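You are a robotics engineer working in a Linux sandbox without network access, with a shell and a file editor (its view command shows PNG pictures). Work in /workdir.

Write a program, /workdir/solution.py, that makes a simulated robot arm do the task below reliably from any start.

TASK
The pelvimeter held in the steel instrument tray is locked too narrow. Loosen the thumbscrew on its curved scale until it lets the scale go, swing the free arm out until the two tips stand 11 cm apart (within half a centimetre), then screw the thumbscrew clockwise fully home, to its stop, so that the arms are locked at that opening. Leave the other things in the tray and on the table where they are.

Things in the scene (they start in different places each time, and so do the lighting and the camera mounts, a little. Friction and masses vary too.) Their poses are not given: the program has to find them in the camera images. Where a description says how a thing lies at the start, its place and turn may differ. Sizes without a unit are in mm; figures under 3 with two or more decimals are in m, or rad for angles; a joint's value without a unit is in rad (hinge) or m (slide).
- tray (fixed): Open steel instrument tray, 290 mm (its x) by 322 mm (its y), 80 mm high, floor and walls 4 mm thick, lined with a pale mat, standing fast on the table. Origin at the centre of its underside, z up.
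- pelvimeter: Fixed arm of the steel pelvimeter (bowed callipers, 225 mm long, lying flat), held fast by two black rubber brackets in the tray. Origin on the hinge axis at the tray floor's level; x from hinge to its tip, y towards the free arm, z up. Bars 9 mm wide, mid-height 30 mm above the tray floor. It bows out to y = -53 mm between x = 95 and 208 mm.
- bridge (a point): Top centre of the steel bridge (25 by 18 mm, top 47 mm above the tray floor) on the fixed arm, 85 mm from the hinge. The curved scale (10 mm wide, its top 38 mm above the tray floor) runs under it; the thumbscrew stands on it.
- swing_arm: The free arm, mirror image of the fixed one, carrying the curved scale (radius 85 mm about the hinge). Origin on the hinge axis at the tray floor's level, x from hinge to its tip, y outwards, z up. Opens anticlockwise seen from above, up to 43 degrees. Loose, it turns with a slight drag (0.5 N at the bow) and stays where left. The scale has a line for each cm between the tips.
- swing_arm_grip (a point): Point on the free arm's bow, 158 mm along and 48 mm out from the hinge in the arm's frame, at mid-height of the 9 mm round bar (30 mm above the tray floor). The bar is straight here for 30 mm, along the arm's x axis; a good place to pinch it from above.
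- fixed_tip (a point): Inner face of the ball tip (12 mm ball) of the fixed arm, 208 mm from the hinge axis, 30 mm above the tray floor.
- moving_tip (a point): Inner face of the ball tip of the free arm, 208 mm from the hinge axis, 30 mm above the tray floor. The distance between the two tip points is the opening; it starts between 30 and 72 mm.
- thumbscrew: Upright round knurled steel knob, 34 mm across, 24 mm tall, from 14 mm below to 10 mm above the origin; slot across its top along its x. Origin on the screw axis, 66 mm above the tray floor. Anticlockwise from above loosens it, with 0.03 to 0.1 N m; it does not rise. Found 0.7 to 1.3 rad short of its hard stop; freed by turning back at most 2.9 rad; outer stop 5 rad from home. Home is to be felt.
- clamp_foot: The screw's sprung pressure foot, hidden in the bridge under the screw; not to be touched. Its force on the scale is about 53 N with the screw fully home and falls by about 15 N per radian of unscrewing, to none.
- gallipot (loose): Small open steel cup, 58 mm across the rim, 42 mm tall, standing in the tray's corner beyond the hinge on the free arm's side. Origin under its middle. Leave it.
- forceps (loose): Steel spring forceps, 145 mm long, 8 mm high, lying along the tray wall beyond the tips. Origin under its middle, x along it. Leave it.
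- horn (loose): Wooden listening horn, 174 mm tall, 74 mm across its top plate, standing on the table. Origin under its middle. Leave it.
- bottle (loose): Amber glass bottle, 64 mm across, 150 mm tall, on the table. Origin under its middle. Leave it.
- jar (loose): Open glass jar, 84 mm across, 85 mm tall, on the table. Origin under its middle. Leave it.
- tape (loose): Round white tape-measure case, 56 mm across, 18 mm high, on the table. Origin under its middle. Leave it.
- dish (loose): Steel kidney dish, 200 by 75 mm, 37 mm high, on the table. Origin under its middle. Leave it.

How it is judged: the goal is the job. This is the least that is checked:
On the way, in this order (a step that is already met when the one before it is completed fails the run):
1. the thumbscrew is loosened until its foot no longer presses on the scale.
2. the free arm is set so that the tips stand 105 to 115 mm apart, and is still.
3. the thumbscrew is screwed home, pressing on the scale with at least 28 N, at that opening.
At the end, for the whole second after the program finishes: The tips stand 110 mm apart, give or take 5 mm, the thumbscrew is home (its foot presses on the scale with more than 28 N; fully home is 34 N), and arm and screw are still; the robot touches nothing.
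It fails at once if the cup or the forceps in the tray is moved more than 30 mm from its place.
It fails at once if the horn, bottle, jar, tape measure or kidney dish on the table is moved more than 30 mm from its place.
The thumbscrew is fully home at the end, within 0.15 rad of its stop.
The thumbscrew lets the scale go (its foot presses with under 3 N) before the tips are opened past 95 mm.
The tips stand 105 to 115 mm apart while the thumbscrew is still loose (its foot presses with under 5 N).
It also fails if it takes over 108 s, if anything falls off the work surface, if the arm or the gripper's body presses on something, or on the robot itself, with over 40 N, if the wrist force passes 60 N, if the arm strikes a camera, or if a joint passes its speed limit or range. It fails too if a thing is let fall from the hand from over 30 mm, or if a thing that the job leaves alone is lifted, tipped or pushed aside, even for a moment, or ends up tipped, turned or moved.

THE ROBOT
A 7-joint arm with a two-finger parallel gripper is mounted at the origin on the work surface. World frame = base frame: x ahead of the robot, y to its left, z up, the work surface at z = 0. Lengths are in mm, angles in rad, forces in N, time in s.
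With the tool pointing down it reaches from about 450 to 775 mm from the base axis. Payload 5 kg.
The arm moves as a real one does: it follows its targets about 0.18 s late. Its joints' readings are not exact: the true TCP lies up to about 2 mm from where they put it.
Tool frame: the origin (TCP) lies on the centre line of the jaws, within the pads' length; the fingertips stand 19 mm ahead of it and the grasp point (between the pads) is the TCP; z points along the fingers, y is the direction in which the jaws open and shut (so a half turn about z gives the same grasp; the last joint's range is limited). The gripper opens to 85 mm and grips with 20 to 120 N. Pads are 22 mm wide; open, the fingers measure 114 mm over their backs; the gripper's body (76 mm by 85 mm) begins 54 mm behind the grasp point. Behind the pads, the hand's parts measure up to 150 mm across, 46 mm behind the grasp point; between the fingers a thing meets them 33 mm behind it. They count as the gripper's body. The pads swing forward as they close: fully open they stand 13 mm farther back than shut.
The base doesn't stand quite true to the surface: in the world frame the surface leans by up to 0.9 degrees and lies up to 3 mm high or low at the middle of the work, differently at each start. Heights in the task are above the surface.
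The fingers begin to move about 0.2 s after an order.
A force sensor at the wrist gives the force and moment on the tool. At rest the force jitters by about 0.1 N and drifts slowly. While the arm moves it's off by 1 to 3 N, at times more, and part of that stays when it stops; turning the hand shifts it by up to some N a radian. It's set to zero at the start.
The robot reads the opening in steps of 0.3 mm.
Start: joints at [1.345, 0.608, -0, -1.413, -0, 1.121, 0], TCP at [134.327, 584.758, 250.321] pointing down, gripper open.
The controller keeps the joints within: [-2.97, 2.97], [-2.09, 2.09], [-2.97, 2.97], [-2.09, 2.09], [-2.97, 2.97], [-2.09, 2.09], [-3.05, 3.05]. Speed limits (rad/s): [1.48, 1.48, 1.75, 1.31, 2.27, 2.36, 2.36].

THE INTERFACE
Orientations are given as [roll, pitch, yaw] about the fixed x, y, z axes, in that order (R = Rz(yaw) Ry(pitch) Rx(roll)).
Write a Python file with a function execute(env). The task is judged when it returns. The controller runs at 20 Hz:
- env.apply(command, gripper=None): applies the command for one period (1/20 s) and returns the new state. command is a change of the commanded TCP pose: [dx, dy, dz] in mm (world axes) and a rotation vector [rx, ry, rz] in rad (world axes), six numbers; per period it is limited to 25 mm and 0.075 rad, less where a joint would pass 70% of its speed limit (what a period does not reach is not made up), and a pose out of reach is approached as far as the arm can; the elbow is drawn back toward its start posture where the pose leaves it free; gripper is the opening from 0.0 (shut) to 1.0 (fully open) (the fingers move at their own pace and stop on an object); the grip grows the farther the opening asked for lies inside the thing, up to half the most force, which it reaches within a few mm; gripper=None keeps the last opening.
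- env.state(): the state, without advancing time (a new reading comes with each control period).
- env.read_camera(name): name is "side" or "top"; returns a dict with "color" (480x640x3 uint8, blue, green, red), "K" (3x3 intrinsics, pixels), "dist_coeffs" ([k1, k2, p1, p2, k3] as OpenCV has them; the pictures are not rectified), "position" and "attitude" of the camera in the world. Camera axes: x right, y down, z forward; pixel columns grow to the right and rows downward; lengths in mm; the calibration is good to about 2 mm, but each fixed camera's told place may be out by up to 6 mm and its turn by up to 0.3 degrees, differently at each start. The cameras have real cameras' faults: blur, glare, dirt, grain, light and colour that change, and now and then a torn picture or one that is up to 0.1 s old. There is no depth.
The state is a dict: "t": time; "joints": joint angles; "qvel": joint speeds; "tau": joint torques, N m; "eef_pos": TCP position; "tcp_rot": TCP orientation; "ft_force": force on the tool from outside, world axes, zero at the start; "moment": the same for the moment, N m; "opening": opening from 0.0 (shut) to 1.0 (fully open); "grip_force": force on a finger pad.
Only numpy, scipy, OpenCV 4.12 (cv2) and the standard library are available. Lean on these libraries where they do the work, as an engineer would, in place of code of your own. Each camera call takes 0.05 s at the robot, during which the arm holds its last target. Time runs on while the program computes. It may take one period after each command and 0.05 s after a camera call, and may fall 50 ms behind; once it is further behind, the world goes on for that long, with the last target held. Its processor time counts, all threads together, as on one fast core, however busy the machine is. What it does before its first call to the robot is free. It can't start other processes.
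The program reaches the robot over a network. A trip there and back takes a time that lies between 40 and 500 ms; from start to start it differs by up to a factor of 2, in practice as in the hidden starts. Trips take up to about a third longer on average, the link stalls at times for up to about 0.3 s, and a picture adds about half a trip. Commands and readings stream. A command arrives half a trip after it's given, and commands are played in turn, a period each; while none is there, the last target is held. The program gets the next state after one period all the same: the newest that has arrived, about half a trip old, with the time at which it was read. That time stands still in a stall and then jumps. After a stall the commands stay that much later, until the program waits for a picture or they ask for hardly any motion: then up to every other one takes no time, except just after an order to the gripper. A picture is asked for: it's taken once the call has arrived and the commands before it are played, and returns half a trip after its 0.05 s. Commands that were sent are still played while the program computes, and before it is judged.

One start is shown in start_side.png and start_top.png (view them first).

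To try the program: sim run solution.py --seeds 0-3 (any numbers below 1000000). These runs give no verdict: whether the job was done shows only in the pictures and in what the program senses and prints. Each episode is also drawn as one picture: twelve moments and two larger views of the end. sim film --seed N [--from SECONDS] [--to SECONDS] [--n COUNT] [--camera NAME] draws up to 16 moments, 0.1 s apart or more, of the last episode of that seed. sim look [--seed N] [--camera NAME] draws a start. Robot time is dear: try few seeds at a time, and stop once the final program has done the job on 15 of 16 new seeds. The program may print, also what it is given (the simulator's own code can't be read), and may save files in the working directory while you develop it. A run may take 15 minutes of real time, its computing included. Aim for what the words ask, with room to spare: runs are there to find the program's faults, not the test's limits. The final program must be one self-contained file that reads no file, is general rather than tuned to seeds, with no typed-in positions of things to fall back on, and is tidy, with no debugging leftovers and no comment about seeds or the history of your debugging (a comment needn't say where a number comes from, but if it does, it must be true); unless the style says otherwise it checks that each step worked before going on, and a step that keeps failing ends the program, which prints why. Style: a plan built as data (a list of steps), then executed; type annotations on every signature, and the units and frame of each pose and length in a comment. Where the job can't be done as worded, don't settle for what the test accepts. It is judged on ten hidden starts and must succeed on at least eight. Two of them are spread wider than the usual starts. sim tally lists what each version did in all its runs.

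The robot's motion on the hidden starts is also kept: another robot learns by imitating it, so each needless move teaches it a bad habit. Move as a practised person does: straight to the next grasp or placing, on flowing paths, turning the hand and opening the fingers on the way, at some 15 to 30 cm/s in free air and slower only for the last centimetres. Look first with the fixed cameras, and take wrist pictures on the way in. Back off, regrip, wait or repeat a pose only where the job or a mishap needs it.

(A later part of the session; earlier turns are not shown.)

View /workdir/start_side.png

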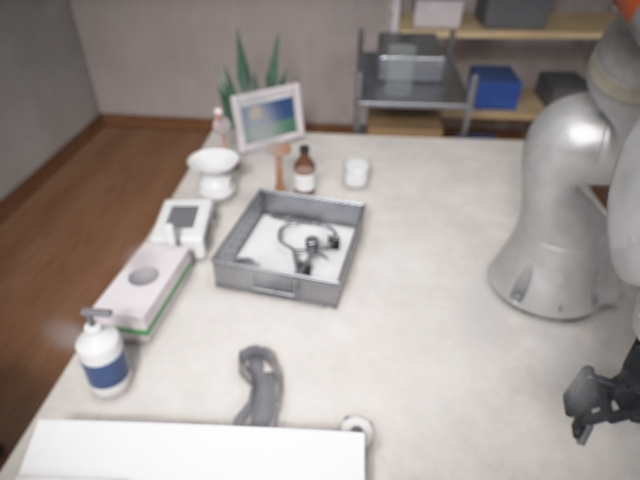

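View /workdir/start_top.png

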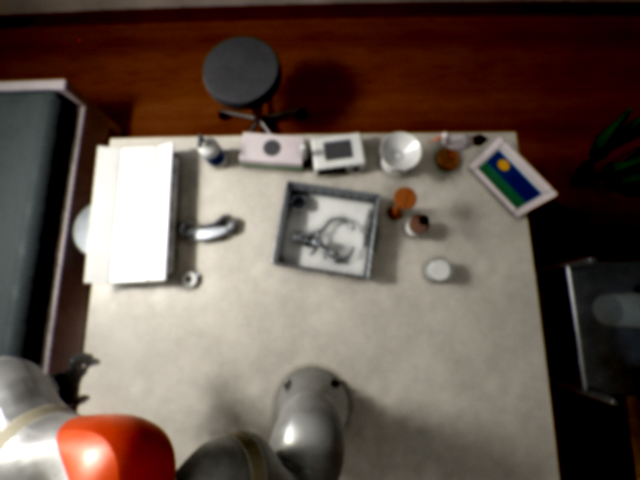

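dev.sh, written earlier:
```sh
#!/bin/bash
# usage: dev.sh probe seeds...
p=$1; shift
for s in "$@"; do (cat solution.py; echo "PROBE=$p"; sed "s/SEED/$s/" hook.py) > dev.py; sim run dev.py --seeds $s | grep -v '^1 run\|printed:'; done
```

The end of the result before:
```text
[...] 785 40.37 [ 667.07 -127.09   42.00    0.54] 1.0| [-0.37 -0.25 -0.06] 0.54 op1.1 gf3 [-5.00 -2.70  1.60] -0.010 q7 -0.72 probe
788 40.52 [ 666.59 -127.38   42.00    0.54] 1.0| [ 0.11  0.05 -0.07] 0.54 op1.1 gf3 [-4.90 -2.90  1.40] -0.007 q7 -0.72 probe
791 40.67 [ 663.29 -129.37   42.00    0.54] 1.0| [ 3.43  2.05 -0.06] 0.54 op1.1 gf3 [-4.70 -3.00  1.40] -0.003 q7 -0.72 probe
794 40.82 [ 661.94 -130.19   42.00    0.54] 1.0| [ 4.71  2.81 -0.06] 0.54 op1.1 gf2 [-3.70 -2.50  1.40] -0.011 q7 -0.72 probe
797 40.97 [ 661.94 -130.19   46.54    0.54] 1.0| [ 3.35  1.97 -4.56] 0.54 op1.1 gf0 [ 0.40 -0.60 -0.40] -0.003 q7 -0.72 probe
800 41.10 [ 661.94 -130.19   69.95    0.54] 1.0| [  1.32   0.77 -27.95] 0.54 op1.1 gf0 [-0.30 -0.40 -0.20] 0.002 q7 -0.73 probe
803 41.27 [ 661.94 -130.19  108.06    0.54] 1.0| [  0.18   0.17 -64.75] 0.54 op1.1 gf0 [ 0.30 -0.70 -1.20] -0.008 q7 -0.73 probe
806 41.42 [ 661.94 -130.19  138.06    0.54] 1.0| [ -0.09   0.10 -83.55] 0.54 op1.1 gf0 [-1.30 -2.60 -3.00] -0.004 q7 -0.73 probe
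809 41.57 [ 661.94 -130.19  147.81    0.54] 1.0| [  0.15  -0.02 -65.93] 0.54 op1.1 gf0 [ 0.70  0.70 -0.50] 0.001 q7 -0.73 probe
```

```bash
cd /workdir; python3 - <<'E'
s=open('hook.py').read()
s=s.replace("if F()-f0<-2.5: break\n            for _ in range(12): h.send()\n","if h.state['grip_force']>.4: break\n").replace("f/40","f/20").replace("n*19","n*17").replace("range(14)","range(10)")
open('hook.py','w').write(s)
E
./dev.sh 1 0 1 2 5 9 11 | grep -v drawn
```

View /workdir/pics/film_35_3.png

```text
seed 0: ran (39.98 s, 0.52 s of it while the program computed)
  peaks (forces smoothed over 0.04 s; joint_speed as a share of its limit): {'wrist_N': 22.34, 'joint_speed': 0.54}
    Done: the arm is set and the screw is home.
    Look 0.0 ReachKn 5.3 FeelKno 8.2 Grip 8.8 Unscrew 11.8 Release 12.3 ReachBo 14.4 Grip 15.2 Swing 16.6 Release 17.2 ReachKn 19.2 Grip 19.8 ScrewHo 25.1 Release 25.6 Withdra 26.4
    peak {'FeelKnob': 22, 'Grip': 11, 'Unscrew': 13, 'Release': 13, 'ScrewHome': 19} Mz 0.82 q7 -1.97 2.13 q4 -2.05
    look err [5.7 0.1] feel err [ 0.2 -0.2] knob [427.  -5.] yaw -97.9 th0 18.1 home -1.51
    tips outward err fixed -0.04 moving 0.36  => gap 110.3 f 1.4
seed 1: ran (43.37 s, 0.64 s of it while the program computed)
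  peaks (forces smoothed over 0.04 s; joint_speed as a share of its limit): {'wrist_N': 17.06, 'joint_speed': 0.53}
    FeelKnob(rate=11.0, lead=6.5): the knob met the edge of a pad
    Done: the arm is set and the screw is home.
    Look 0.0 ReachKn 5.0 FeelKno 11.3 Grip 11.9 Unscrew 14.9 Release 15.4 ReachBo 17.5 Grip 18.3 Swing 20.0 Release 20.5 ReachKn 22.6 Grip 23.2 ScrewHo 27.8 Release 28.4 Withdra 29.2
    peak {'FeelKnob': 18, 'Grip': 13, 'Unscrew': 15, 'Release': 12, 'Swing': 11, 'ScrewHome': 17} Mz 0.81 q7 -2.15 1.70 q4 -2.05
    look err [-6.  10.6] feel err [0.1 0. ] knob [421.  89.] yaw -71.2 th0 12.6 home -1.22
    tips outward err fixed 2.79 moving -0.00  => gap 112.7 f 1.4
seed 2: ran (42.15 s, 0.64 s of it while the program computed)
  peaks (forces smoothed over 0.04 s; joint_speed as a share of its limit): {'wrist_N': 17.29, 'joint_speed': 0.54}
    FeelKnob(rate=11.0, lead=6.5): the knob met the edge of a pad
    Done: the arm is set and the screw is home.
    Look 0.0 ReachKn 5.4 FeelKno 10.6 Grip 11.1 Unscrew 14.1 Release 14.5 ReachBo 16.5 Grip 17.2 Swing 18.7 Release 19.1 ReachKn 21.1 Grip 21.8 ScrewHo 26.9 Release 27.5 Withdra 28.3
    peak {'FeelKnob': 18, 'Grip': 9, 'Unscrew': 13, 'Release': 13, 'ScrewHome': 11} Mz 0.79 q7 -1.94 2.30 q4 -1.77
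    look err [6.7 6.8] feel err [ 0.1 -0.6] knob [519. -36.] yaw -131.0 th0 14.8 home -1.42
    tips outward err fixed 2.49 moving 0.08  => gap 112.5 f 1.0
seed 5: ran (37.57 s, 0.68 s of it while the program computed)
  peaks (forces smoothed over 0.04 s; joint_speed as a share of its limit): {'wrist_N': 18.58, 'joint_speed': 0.54}
    Done: the arm is set and the screw is home.
    Look 0.0 ReachKn 5.1 FeelKno 7.7 Grip 8.2 Unscrew 11.2 Release 11.7 ReachBo 13.7 Grip 14.5 Swing 16.1 Release 16.6 ReachKn 18.6 Grip 19.2 ScrewHo 23.7 Release 24.2 Withdra 25.0
    peak {'FeelKnob': 14, 'Grip': 8, 'Unscrew': 18, 'Release': 19, 'ScrewHome': 13} Mz 0.76 q7 -1.96 2.09 q4 -1.73
    look err [-6.   2.9] feel err [-0.2 -1.6] knob [531.  93.] yaw -111.0 th0 10.5 home -1.20
    tips outward err fixed -0.10 moving 0.29  => gap 110.2 f 1.1
seed 9: ran (40.12 s, 0.65 s of it while the program computed)
  peaks (forces smoothed over 0.04 s; joint_speed as a share of its limit): {'wrist_N': 18.58, 'joint_speed': 0.57}
    Done: the arm is set and the screw is home.
    Look 0.0 ReachKn 5.4 FeelKno 8.6 Grip 9.0 Unscrew 12.0 Release 12.4 ReachBo 14.4 Grip 15.1 Swing 16.5 Release 16.9 ReachKn 18.9 Grip 19.5 ScrewHo 24.6 Release 25.0 Withdra 25.8
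    peak {'FeelKnob': 20, 'Grip': 10, 'Unscrew': 13, 'Release': 11, 'Swing': 10, 'ScrewHome': 15} Mz 0.80 q7 -2.36 1.86 q4 -1.89
    look err [0.5 5.6] feel err [ 0.2 -0.6] knob [476. -77.] yaw -81.2 th0 16.0 home -1.44
    tips outward err fixed 4.01 moving -0.27  => gap 113.6 f 0.8
seed 11: ran (40.93 s, 0.6 s of it while the program computed)
  peaks (forces smoothed over 0.04 s; joint_speed as a share of its limit): {'wrist_N': 16.08, 'joint_speed': 0.56}
    Done: the arm is set and the screw is home.
    Look 0.0 ReachKn 5.4 FeelKno 7.7 Grip 8.3 Unscrew 11.3 Release 11.8 ReachBo 13.8 Grip 14.7 Swing 16.4 Release 16.9 ReachKn 19.0 Grip 19.7 ScrewHo 24.9 Release 25.5 Withdra 26.3
    peak {'FeelKnob': 17, 'Grip': 10, 'Unscrew': 14, 'Release': 8, 'Swing': 7, 'ScrewHome': 12} Mz 0.66 q7 -2.03 2.40 q4 -1.75
    look err [-8.5 -2.5] feel err [-0.1  0.3] knob [532.  35.] yaw -91.1 th0 10.8 home -1.51
    tips outward err fixed 4.49 moving -0.34  => gap 114.0 f 1.3
```

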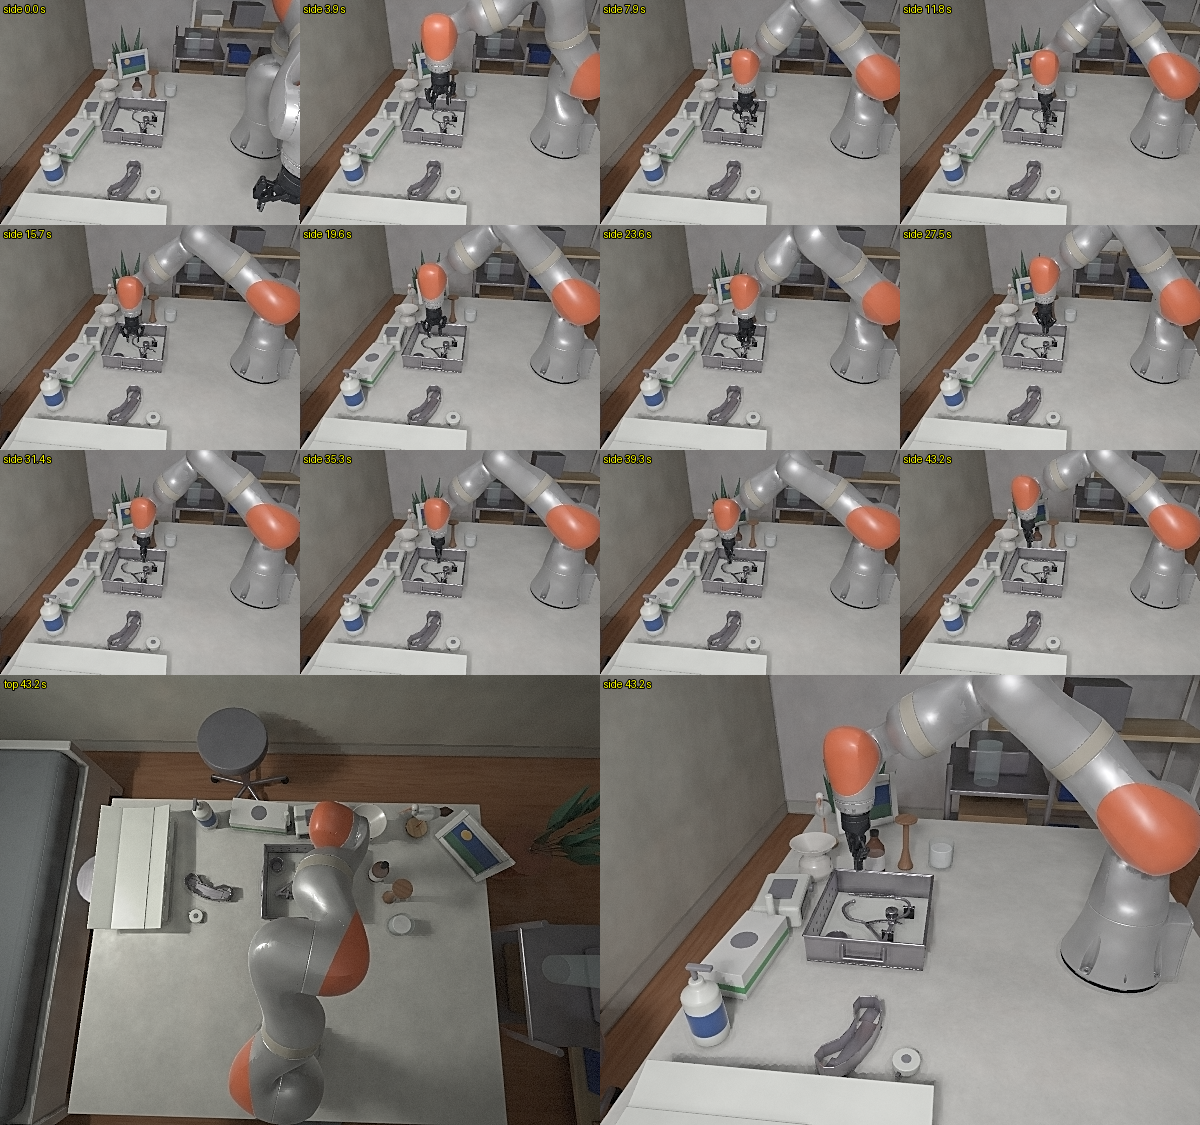

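```bash
cd /workdir; cat > an.py <<'E'
import pickle,numpy as np,solution as S,cv2
T=pickle.load(open('trays.pkl','rb'))
class Env:
    def __init__(s,sh): s.sh=sh
    def read_camera(s,n): return [c for c in s.sh if c['name']==n][0]
ims=[]
for k in (3,0,5,1,2,9,11):
    L=pickle.load(open(f'runs/log_{k}.pkl','rb'));r=pickle.load(open(f'runs/res_{k}.pkl','rb'))
    sw=[l for l in L if l[3]=='Swing']; mz=np.array([l[2]['moment'][2] for l in sw]); gf=np.mean([l[2]['grip_force'] for l in sw])
    e=Env(r['shots']); v=S.View(e,'side'); p=S.locate_tray(v,S.View(e,'top'))
    print(k,np.round(r['out'],2),'Mz',mz[[3,6,len(mz)//2,-1]].round(2),'gf %.0f'%gf,'yaw',np.degrees([p[2],T[k][0][2]-np.pi/2,T[k][1][2]-np.pi/2,*p[4:]]).round(1))
    p=v.polish(v.slide(p)[0],8)
    X,Y=np.meshgrid(np.arange(-110,40,.4),np.arange(-110,130,.4)); uv=v.project_tray(p,np.stack([Y,X,X*0+34],-1).reshape(-1,3)).reshape(*X.shape,2).astype(np.float32)
    im=cv2.remap(e.read_camera('side')['color'],uv,None,cv2.INTER_CUBIC); im=cv2.normalize(im,None,0,255,cv2.NORM_MINMAX)
    cv2.polylines(im,[np.int32((S.HINGE_IN_TRAY+S.ARM_LINE*[1,-1]+110)[:,::-1]/.4)],False,(0,0,255)); ims.append(im)
cv2.imwrite('v0.png',np.vstack([np.hstack(ims[:4]),np.hstack(ims[3:])]))
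E
python3 an.py; python3 show.py runs/log_11.pkl 560 720 4
```

View /workdir/v0.png

```text
3 [0.46 2.23] Mz [-0.16 -0.16 -0.15 -0.14] gf 17 yaw [-89.6 -89.4 -90.5   0.1  -0.9]
0 [-0.04  0.36] Mz [-0.12 -0.12 -0.13 -0.12] gf 18 yaw [-97.9 -98.2 -97.9   1.3   0.5]
5 [-0.1   0.29] Mz [-0.09 -0.09 -0.08 -0.11] gf 17 yaw [-111.  -111.  -111.1    1.6    0.4]
1 [ 2.79 -0.  ] Mz [-0.17 -0.17 -0.18 -0.17] gf 17 yaw [-71.2 -72.5 -71.5   0.1  -0.1]
2 [2.49 0.08] Mz [-0.18 -0.18 -0.17 -0.18] gf 17 yaw [-131.  -132.1 -132.3    1.4   -1.1]
9 [ 4.01 -0.27] Mz [-0.19 -0.19 -0.19 -0.17] gf 17 yaw [-81.2 -82.2 -82.3   1.3   0.5]
11 [ 4.49 -0.34] Mz [-0.22 -0.22 -0.21 -0.2 ] gf 18 yaw [-91.1 -93.1 -92.7  -1.3  -1.1]
560 29.44 [557.28 -89.37  42.00  -0.02] 1.0| [ 0.23  0.07 28.53] -0.02 op1.1 gf0 [ 0.50  0.70 -0.90] 0.004 q7 0.04 probe
564 29.64 [557.28 -89.37  42.00  -0.02] 1.0| [-0.01  0.07  7.01] -0.02 op1.1 gf0 [-0.40  0.90 -1.10] 0.004 q7 0.03 probe
568 29.84 [557.28 -89.37  42.00  -0.02] 1.0| [-0.05  0.03  0.97] -0.02 op1.1 gf0 [-0.10  0.30  0.30] 0.006 q7 0.02 probe
572 30.03 [557.28 -89.37  42.00  -0.02] 1.0| [-0.02  0.01  0.13] -0.02 op1.1 gf0 [-0.50  0.40  0.50] 0.008 q7 0.01 probe
576 30.24 [556.68 -89.36  42.00  -0.02] 1.0| [0.59 0.00 0.01] -0.02 op1.1 gf0 [-0.70  0.30  0.30] -0.000 q7 0.00 probe
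580 30.44 [556.08 -89.35  42.00  -0.02] 1.0| [ 1.17 -0.01  0.00] -0.02 op1.1 gf0 [-0.70  0.20  0.40] 0.002 q7 -0.01 probe
584 30.63 [555.48 -89.34  42.00  -0.02] 1.0| [ 1.38 -0.03  0.00] -0.02 op1.1 gf0 [-0.20  0.40  0.50] 0.005 q7 -0.02 probe
588 30.84 [554.88 -89.33  42.00  -0.02] 1.0| [ 1.39 -0.02 -0.00] -0.02 op1.1 gf0 [-0.30  0.40  0.40] 0.006 q7 -0.03 probe
592 31.04 [554.28 -89.32  42.00  -0.02] 1.0| [ 1.39 -0.01 -0.00] -0.02 op1.1 gf0 [ 0.00 -0.00  0.60] 0.002 q7 -0.03 probe
596 31.24 [553.68 -89.31  42.00  -0.02] 1.0| [ 1.39 -0.02  0.00] -0.02 op1.1 gf0 [-0.40  0.30  0.20] 0.001 q7 -0.04 probe
600 31.43 [553.08 -89.30  42.00  -0.02] 1.0| [ 1.41 -0.02 -0.00] -0.02 op1.1 gf0 [-0.60  0.20  0.20] -0.004 q7 -0.05 probe
604 31.64 [552.48 -89.29  42.00  -0.02] 1.0| [ 1.39 -0.02 -0.00] -0.02 op1.1 gf0 [-0.10  0.30  0.30] -0.002 q7 -0.05 probe
608 31.83 [551.88 -89.27  42.00  -0.02] 1.0| [ 1.42 -0.02  0.00] -0.02 op1.1 gf0 [0.20 0.30 0.30] -0.001 q7 -0.06 probe
612 32.04 [551.28 -89.26  42.00  -0.02] 1.0| [ 1.40 -0.02  0.00] -0.02 op1.1 gf0 [-0.00  0.10  0.30] 0.001 q7 -0.07 probe
616 32.24 [550.68 -89.25  42.00  -0.02] 1.0| [ 1.39 -0.02 -0.00] -0.02 op1.1 gf0 [-0.30 -0.20  0.40] -0.001 q7 -0.07 probe
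620 32.43 [550.08 -89.24  42.00  -0.02] 1.0| [ 1.41 -0.03 -0.00] -0.02 op1.1 gf0 [-0.30 -0.30  0.20] -0.003 q7 -0.08 probe
624 32.64 [549.48 -89.23  42.00  -0.02] 1.0| [ 1.40 -0.02  0.00] -0.02 op1.1 gf0 [-0.10 -0.20  0.50] 0.002 q7 -0.08 probe
628 32.83 [548.88 -89.22  42.00  -0.02] 1.0| [ 1.42 -0.02  0.00] -0.02 op1.1 gf0 [-0.00  0.10  0.30] 0.002 q7 -0.08 probe
632 33.04 [548.28 -89.21  42.00  -0.02] 1.0| [ 1.39 -0.02  0.00] -0.02 op1.1 gf0 [-0.30  0.40  0.30] -0.000 q7 -0.09 probe
636 33.24 [547.68 -89.20  42.00  -0.02] 1.0| [ 1.39 -0.02  0.00] -0.02 op1.1 gf0 [-0.30 -0.10  0.10] -0.001 q7 -0.09 probe
640 33.43 [547.08 -89.18  42.00  -0.02] 1.0| [ 1.42 -0.02  0.00] -0.02 op1.1 gf0 [-0.20 -0.10  0.10] -0.006 q7 -0.10 probe
644 33.63 [546.48 -89.17  42.00  -0.02] 1.0| [ 1.42 -0.02 -0.00] -0.02 op1.1 gf0 [ 0.00 -0.10 -0.00] 0.001 q7 -0.10 probe
648 33.84 [545.88 -89.16  42.00  -0.02] 1.0| [ 1.39 -0.02  0.00] -0.02 op1.1 gf0 [-0.20  0.10  0.20] 0.000 q7 -0.10 probe
652 34.03 [545.28 -89.15  42.00  -0.02] 1.0| [ 1.46 -0.03  0.01] -0.02 op1.1 gf0 [0.60 0.00 0.50] -0.003 q7 -0.10 probe
656 34.24 [548.46 -88.46  42.00   0.00] 1.0| [-2.00 -0.70  0.09] -0.02 op1.1 gf2 [ 4.40 -0.10 -1.10] -0.002 q7 -0.11 probe
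660 34.44 [564.33 -85.02  42.00   0.10] 1.0| [-18.08  -4.13   0.16] -0.02 op1.1 gf4 [ 8.00  0.20 -3.60] 0.005 q7 -0.11 probe
664 34.64 [588.69 -79.75  42.00   0.25] 1.0| [-41.03  -8.93   0.02] -0.00 op1.1 gf0 [-1.50 -0.20 -0.20] -0.002 q7 -0.12 probe
668 34.83 [613.05 -74.47  42.00   0.40] 1.0| [-54.14 -11.73  -0.01] 0.07 op1.1 gf0 [-0.60  0.20  0.60] 0.001 q7 -0.17 probe
672 35.03 [628.93 -71.03  42.00   0.50] 1.0| [-48.59 -10.49  -0.05] 0.20 op1.1 gf0 [-0.10  0.20  0.10] 0.000 q7 -0.27 probe
676 35.24 [632.11 -70.34  42.00   0.52] 1.0| [-26.80  -5.74  -0.06] 0.35 op1.1 gf0 [-0.00  0.90 -0.20] -0.005 q7 -0.39 probe
680 35.43 [632.11 -70.34  42.00   0.52] 1.0| [-9.01 -1.90 -0.05] 0.46 op1.1 gf0 [-0.50 -0.30 -0.80] 0.002 q7 -0.48 probe
684 35.64 [632.11 -70.34  42.00   0.52] 1.0| [-1.42 -0.32 -0.03] 0.51 op1.1 gf0 [-0.50  0.30  0.20] 0.005 q7 -0.53 probe
688 35.84 [632.37 -70.20  42.00   0.52] 1.0| [-0.45 -0.18 -0.01] 0.52 op1.1 gf0 [-0.50 -0.40  0.20] 0.003 q7 -0.54 probe
692 36.04 [632.89 -69.90  42.00   0.52] 1.0| [-0.81 -0.44  0.00] 0.52 op1.1 gf0 [-0.30 -0.20  0.30] -0.001 q7 -0.55 probe
696 36.23 [633.41 -69.60  42.00   0.52] 1.0| [-1.17 -0.66 -0.00] 0.52 op1.1 gf0 [-0.30 -0.30  0.40] 0.005 q7 -0.55 probe
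700 36.44 [633.93 -69.31  42.00   0.52] 1.0| [-1.21 -0.68 -0.00] 0.52 op1.1 gf0 [-0.70 -0.20 -0.00] -0.000 q7 -0.56 probe
704 36.64 [634.45 -69.01  42.00   0.52] 1.0| [-1.21 -0.68  0.00] 0.52 op1.1 gf0 [-0.30  0.00  0.10] 0.000 q7 -0.56 probe
708 36.84 [634.98 -68.71  42.00   0.52] 1.0| [-1.21 -0.69  0.01] 0.52 op1.1 gf0 [-0.50 -0.60 -0.10] 0.001 q7 -0.57 probe
712 37.04 [635.50 -68.42  42.00   0.52] 1.0| [-1.21 -0.68  0.00] 0.52 op1.1 gf0 [-0.50 -0.00 -0.50] 0.004 q7 -0.57 probe
716 37.23 [636.02 -68.12  42.00   0.52] 1.0| [-1.26 -0.71  0.00] 0.52 op1.1 gf0 [-0.50  0.00 -0.00] 0.005 q7 -0.57 probe
```

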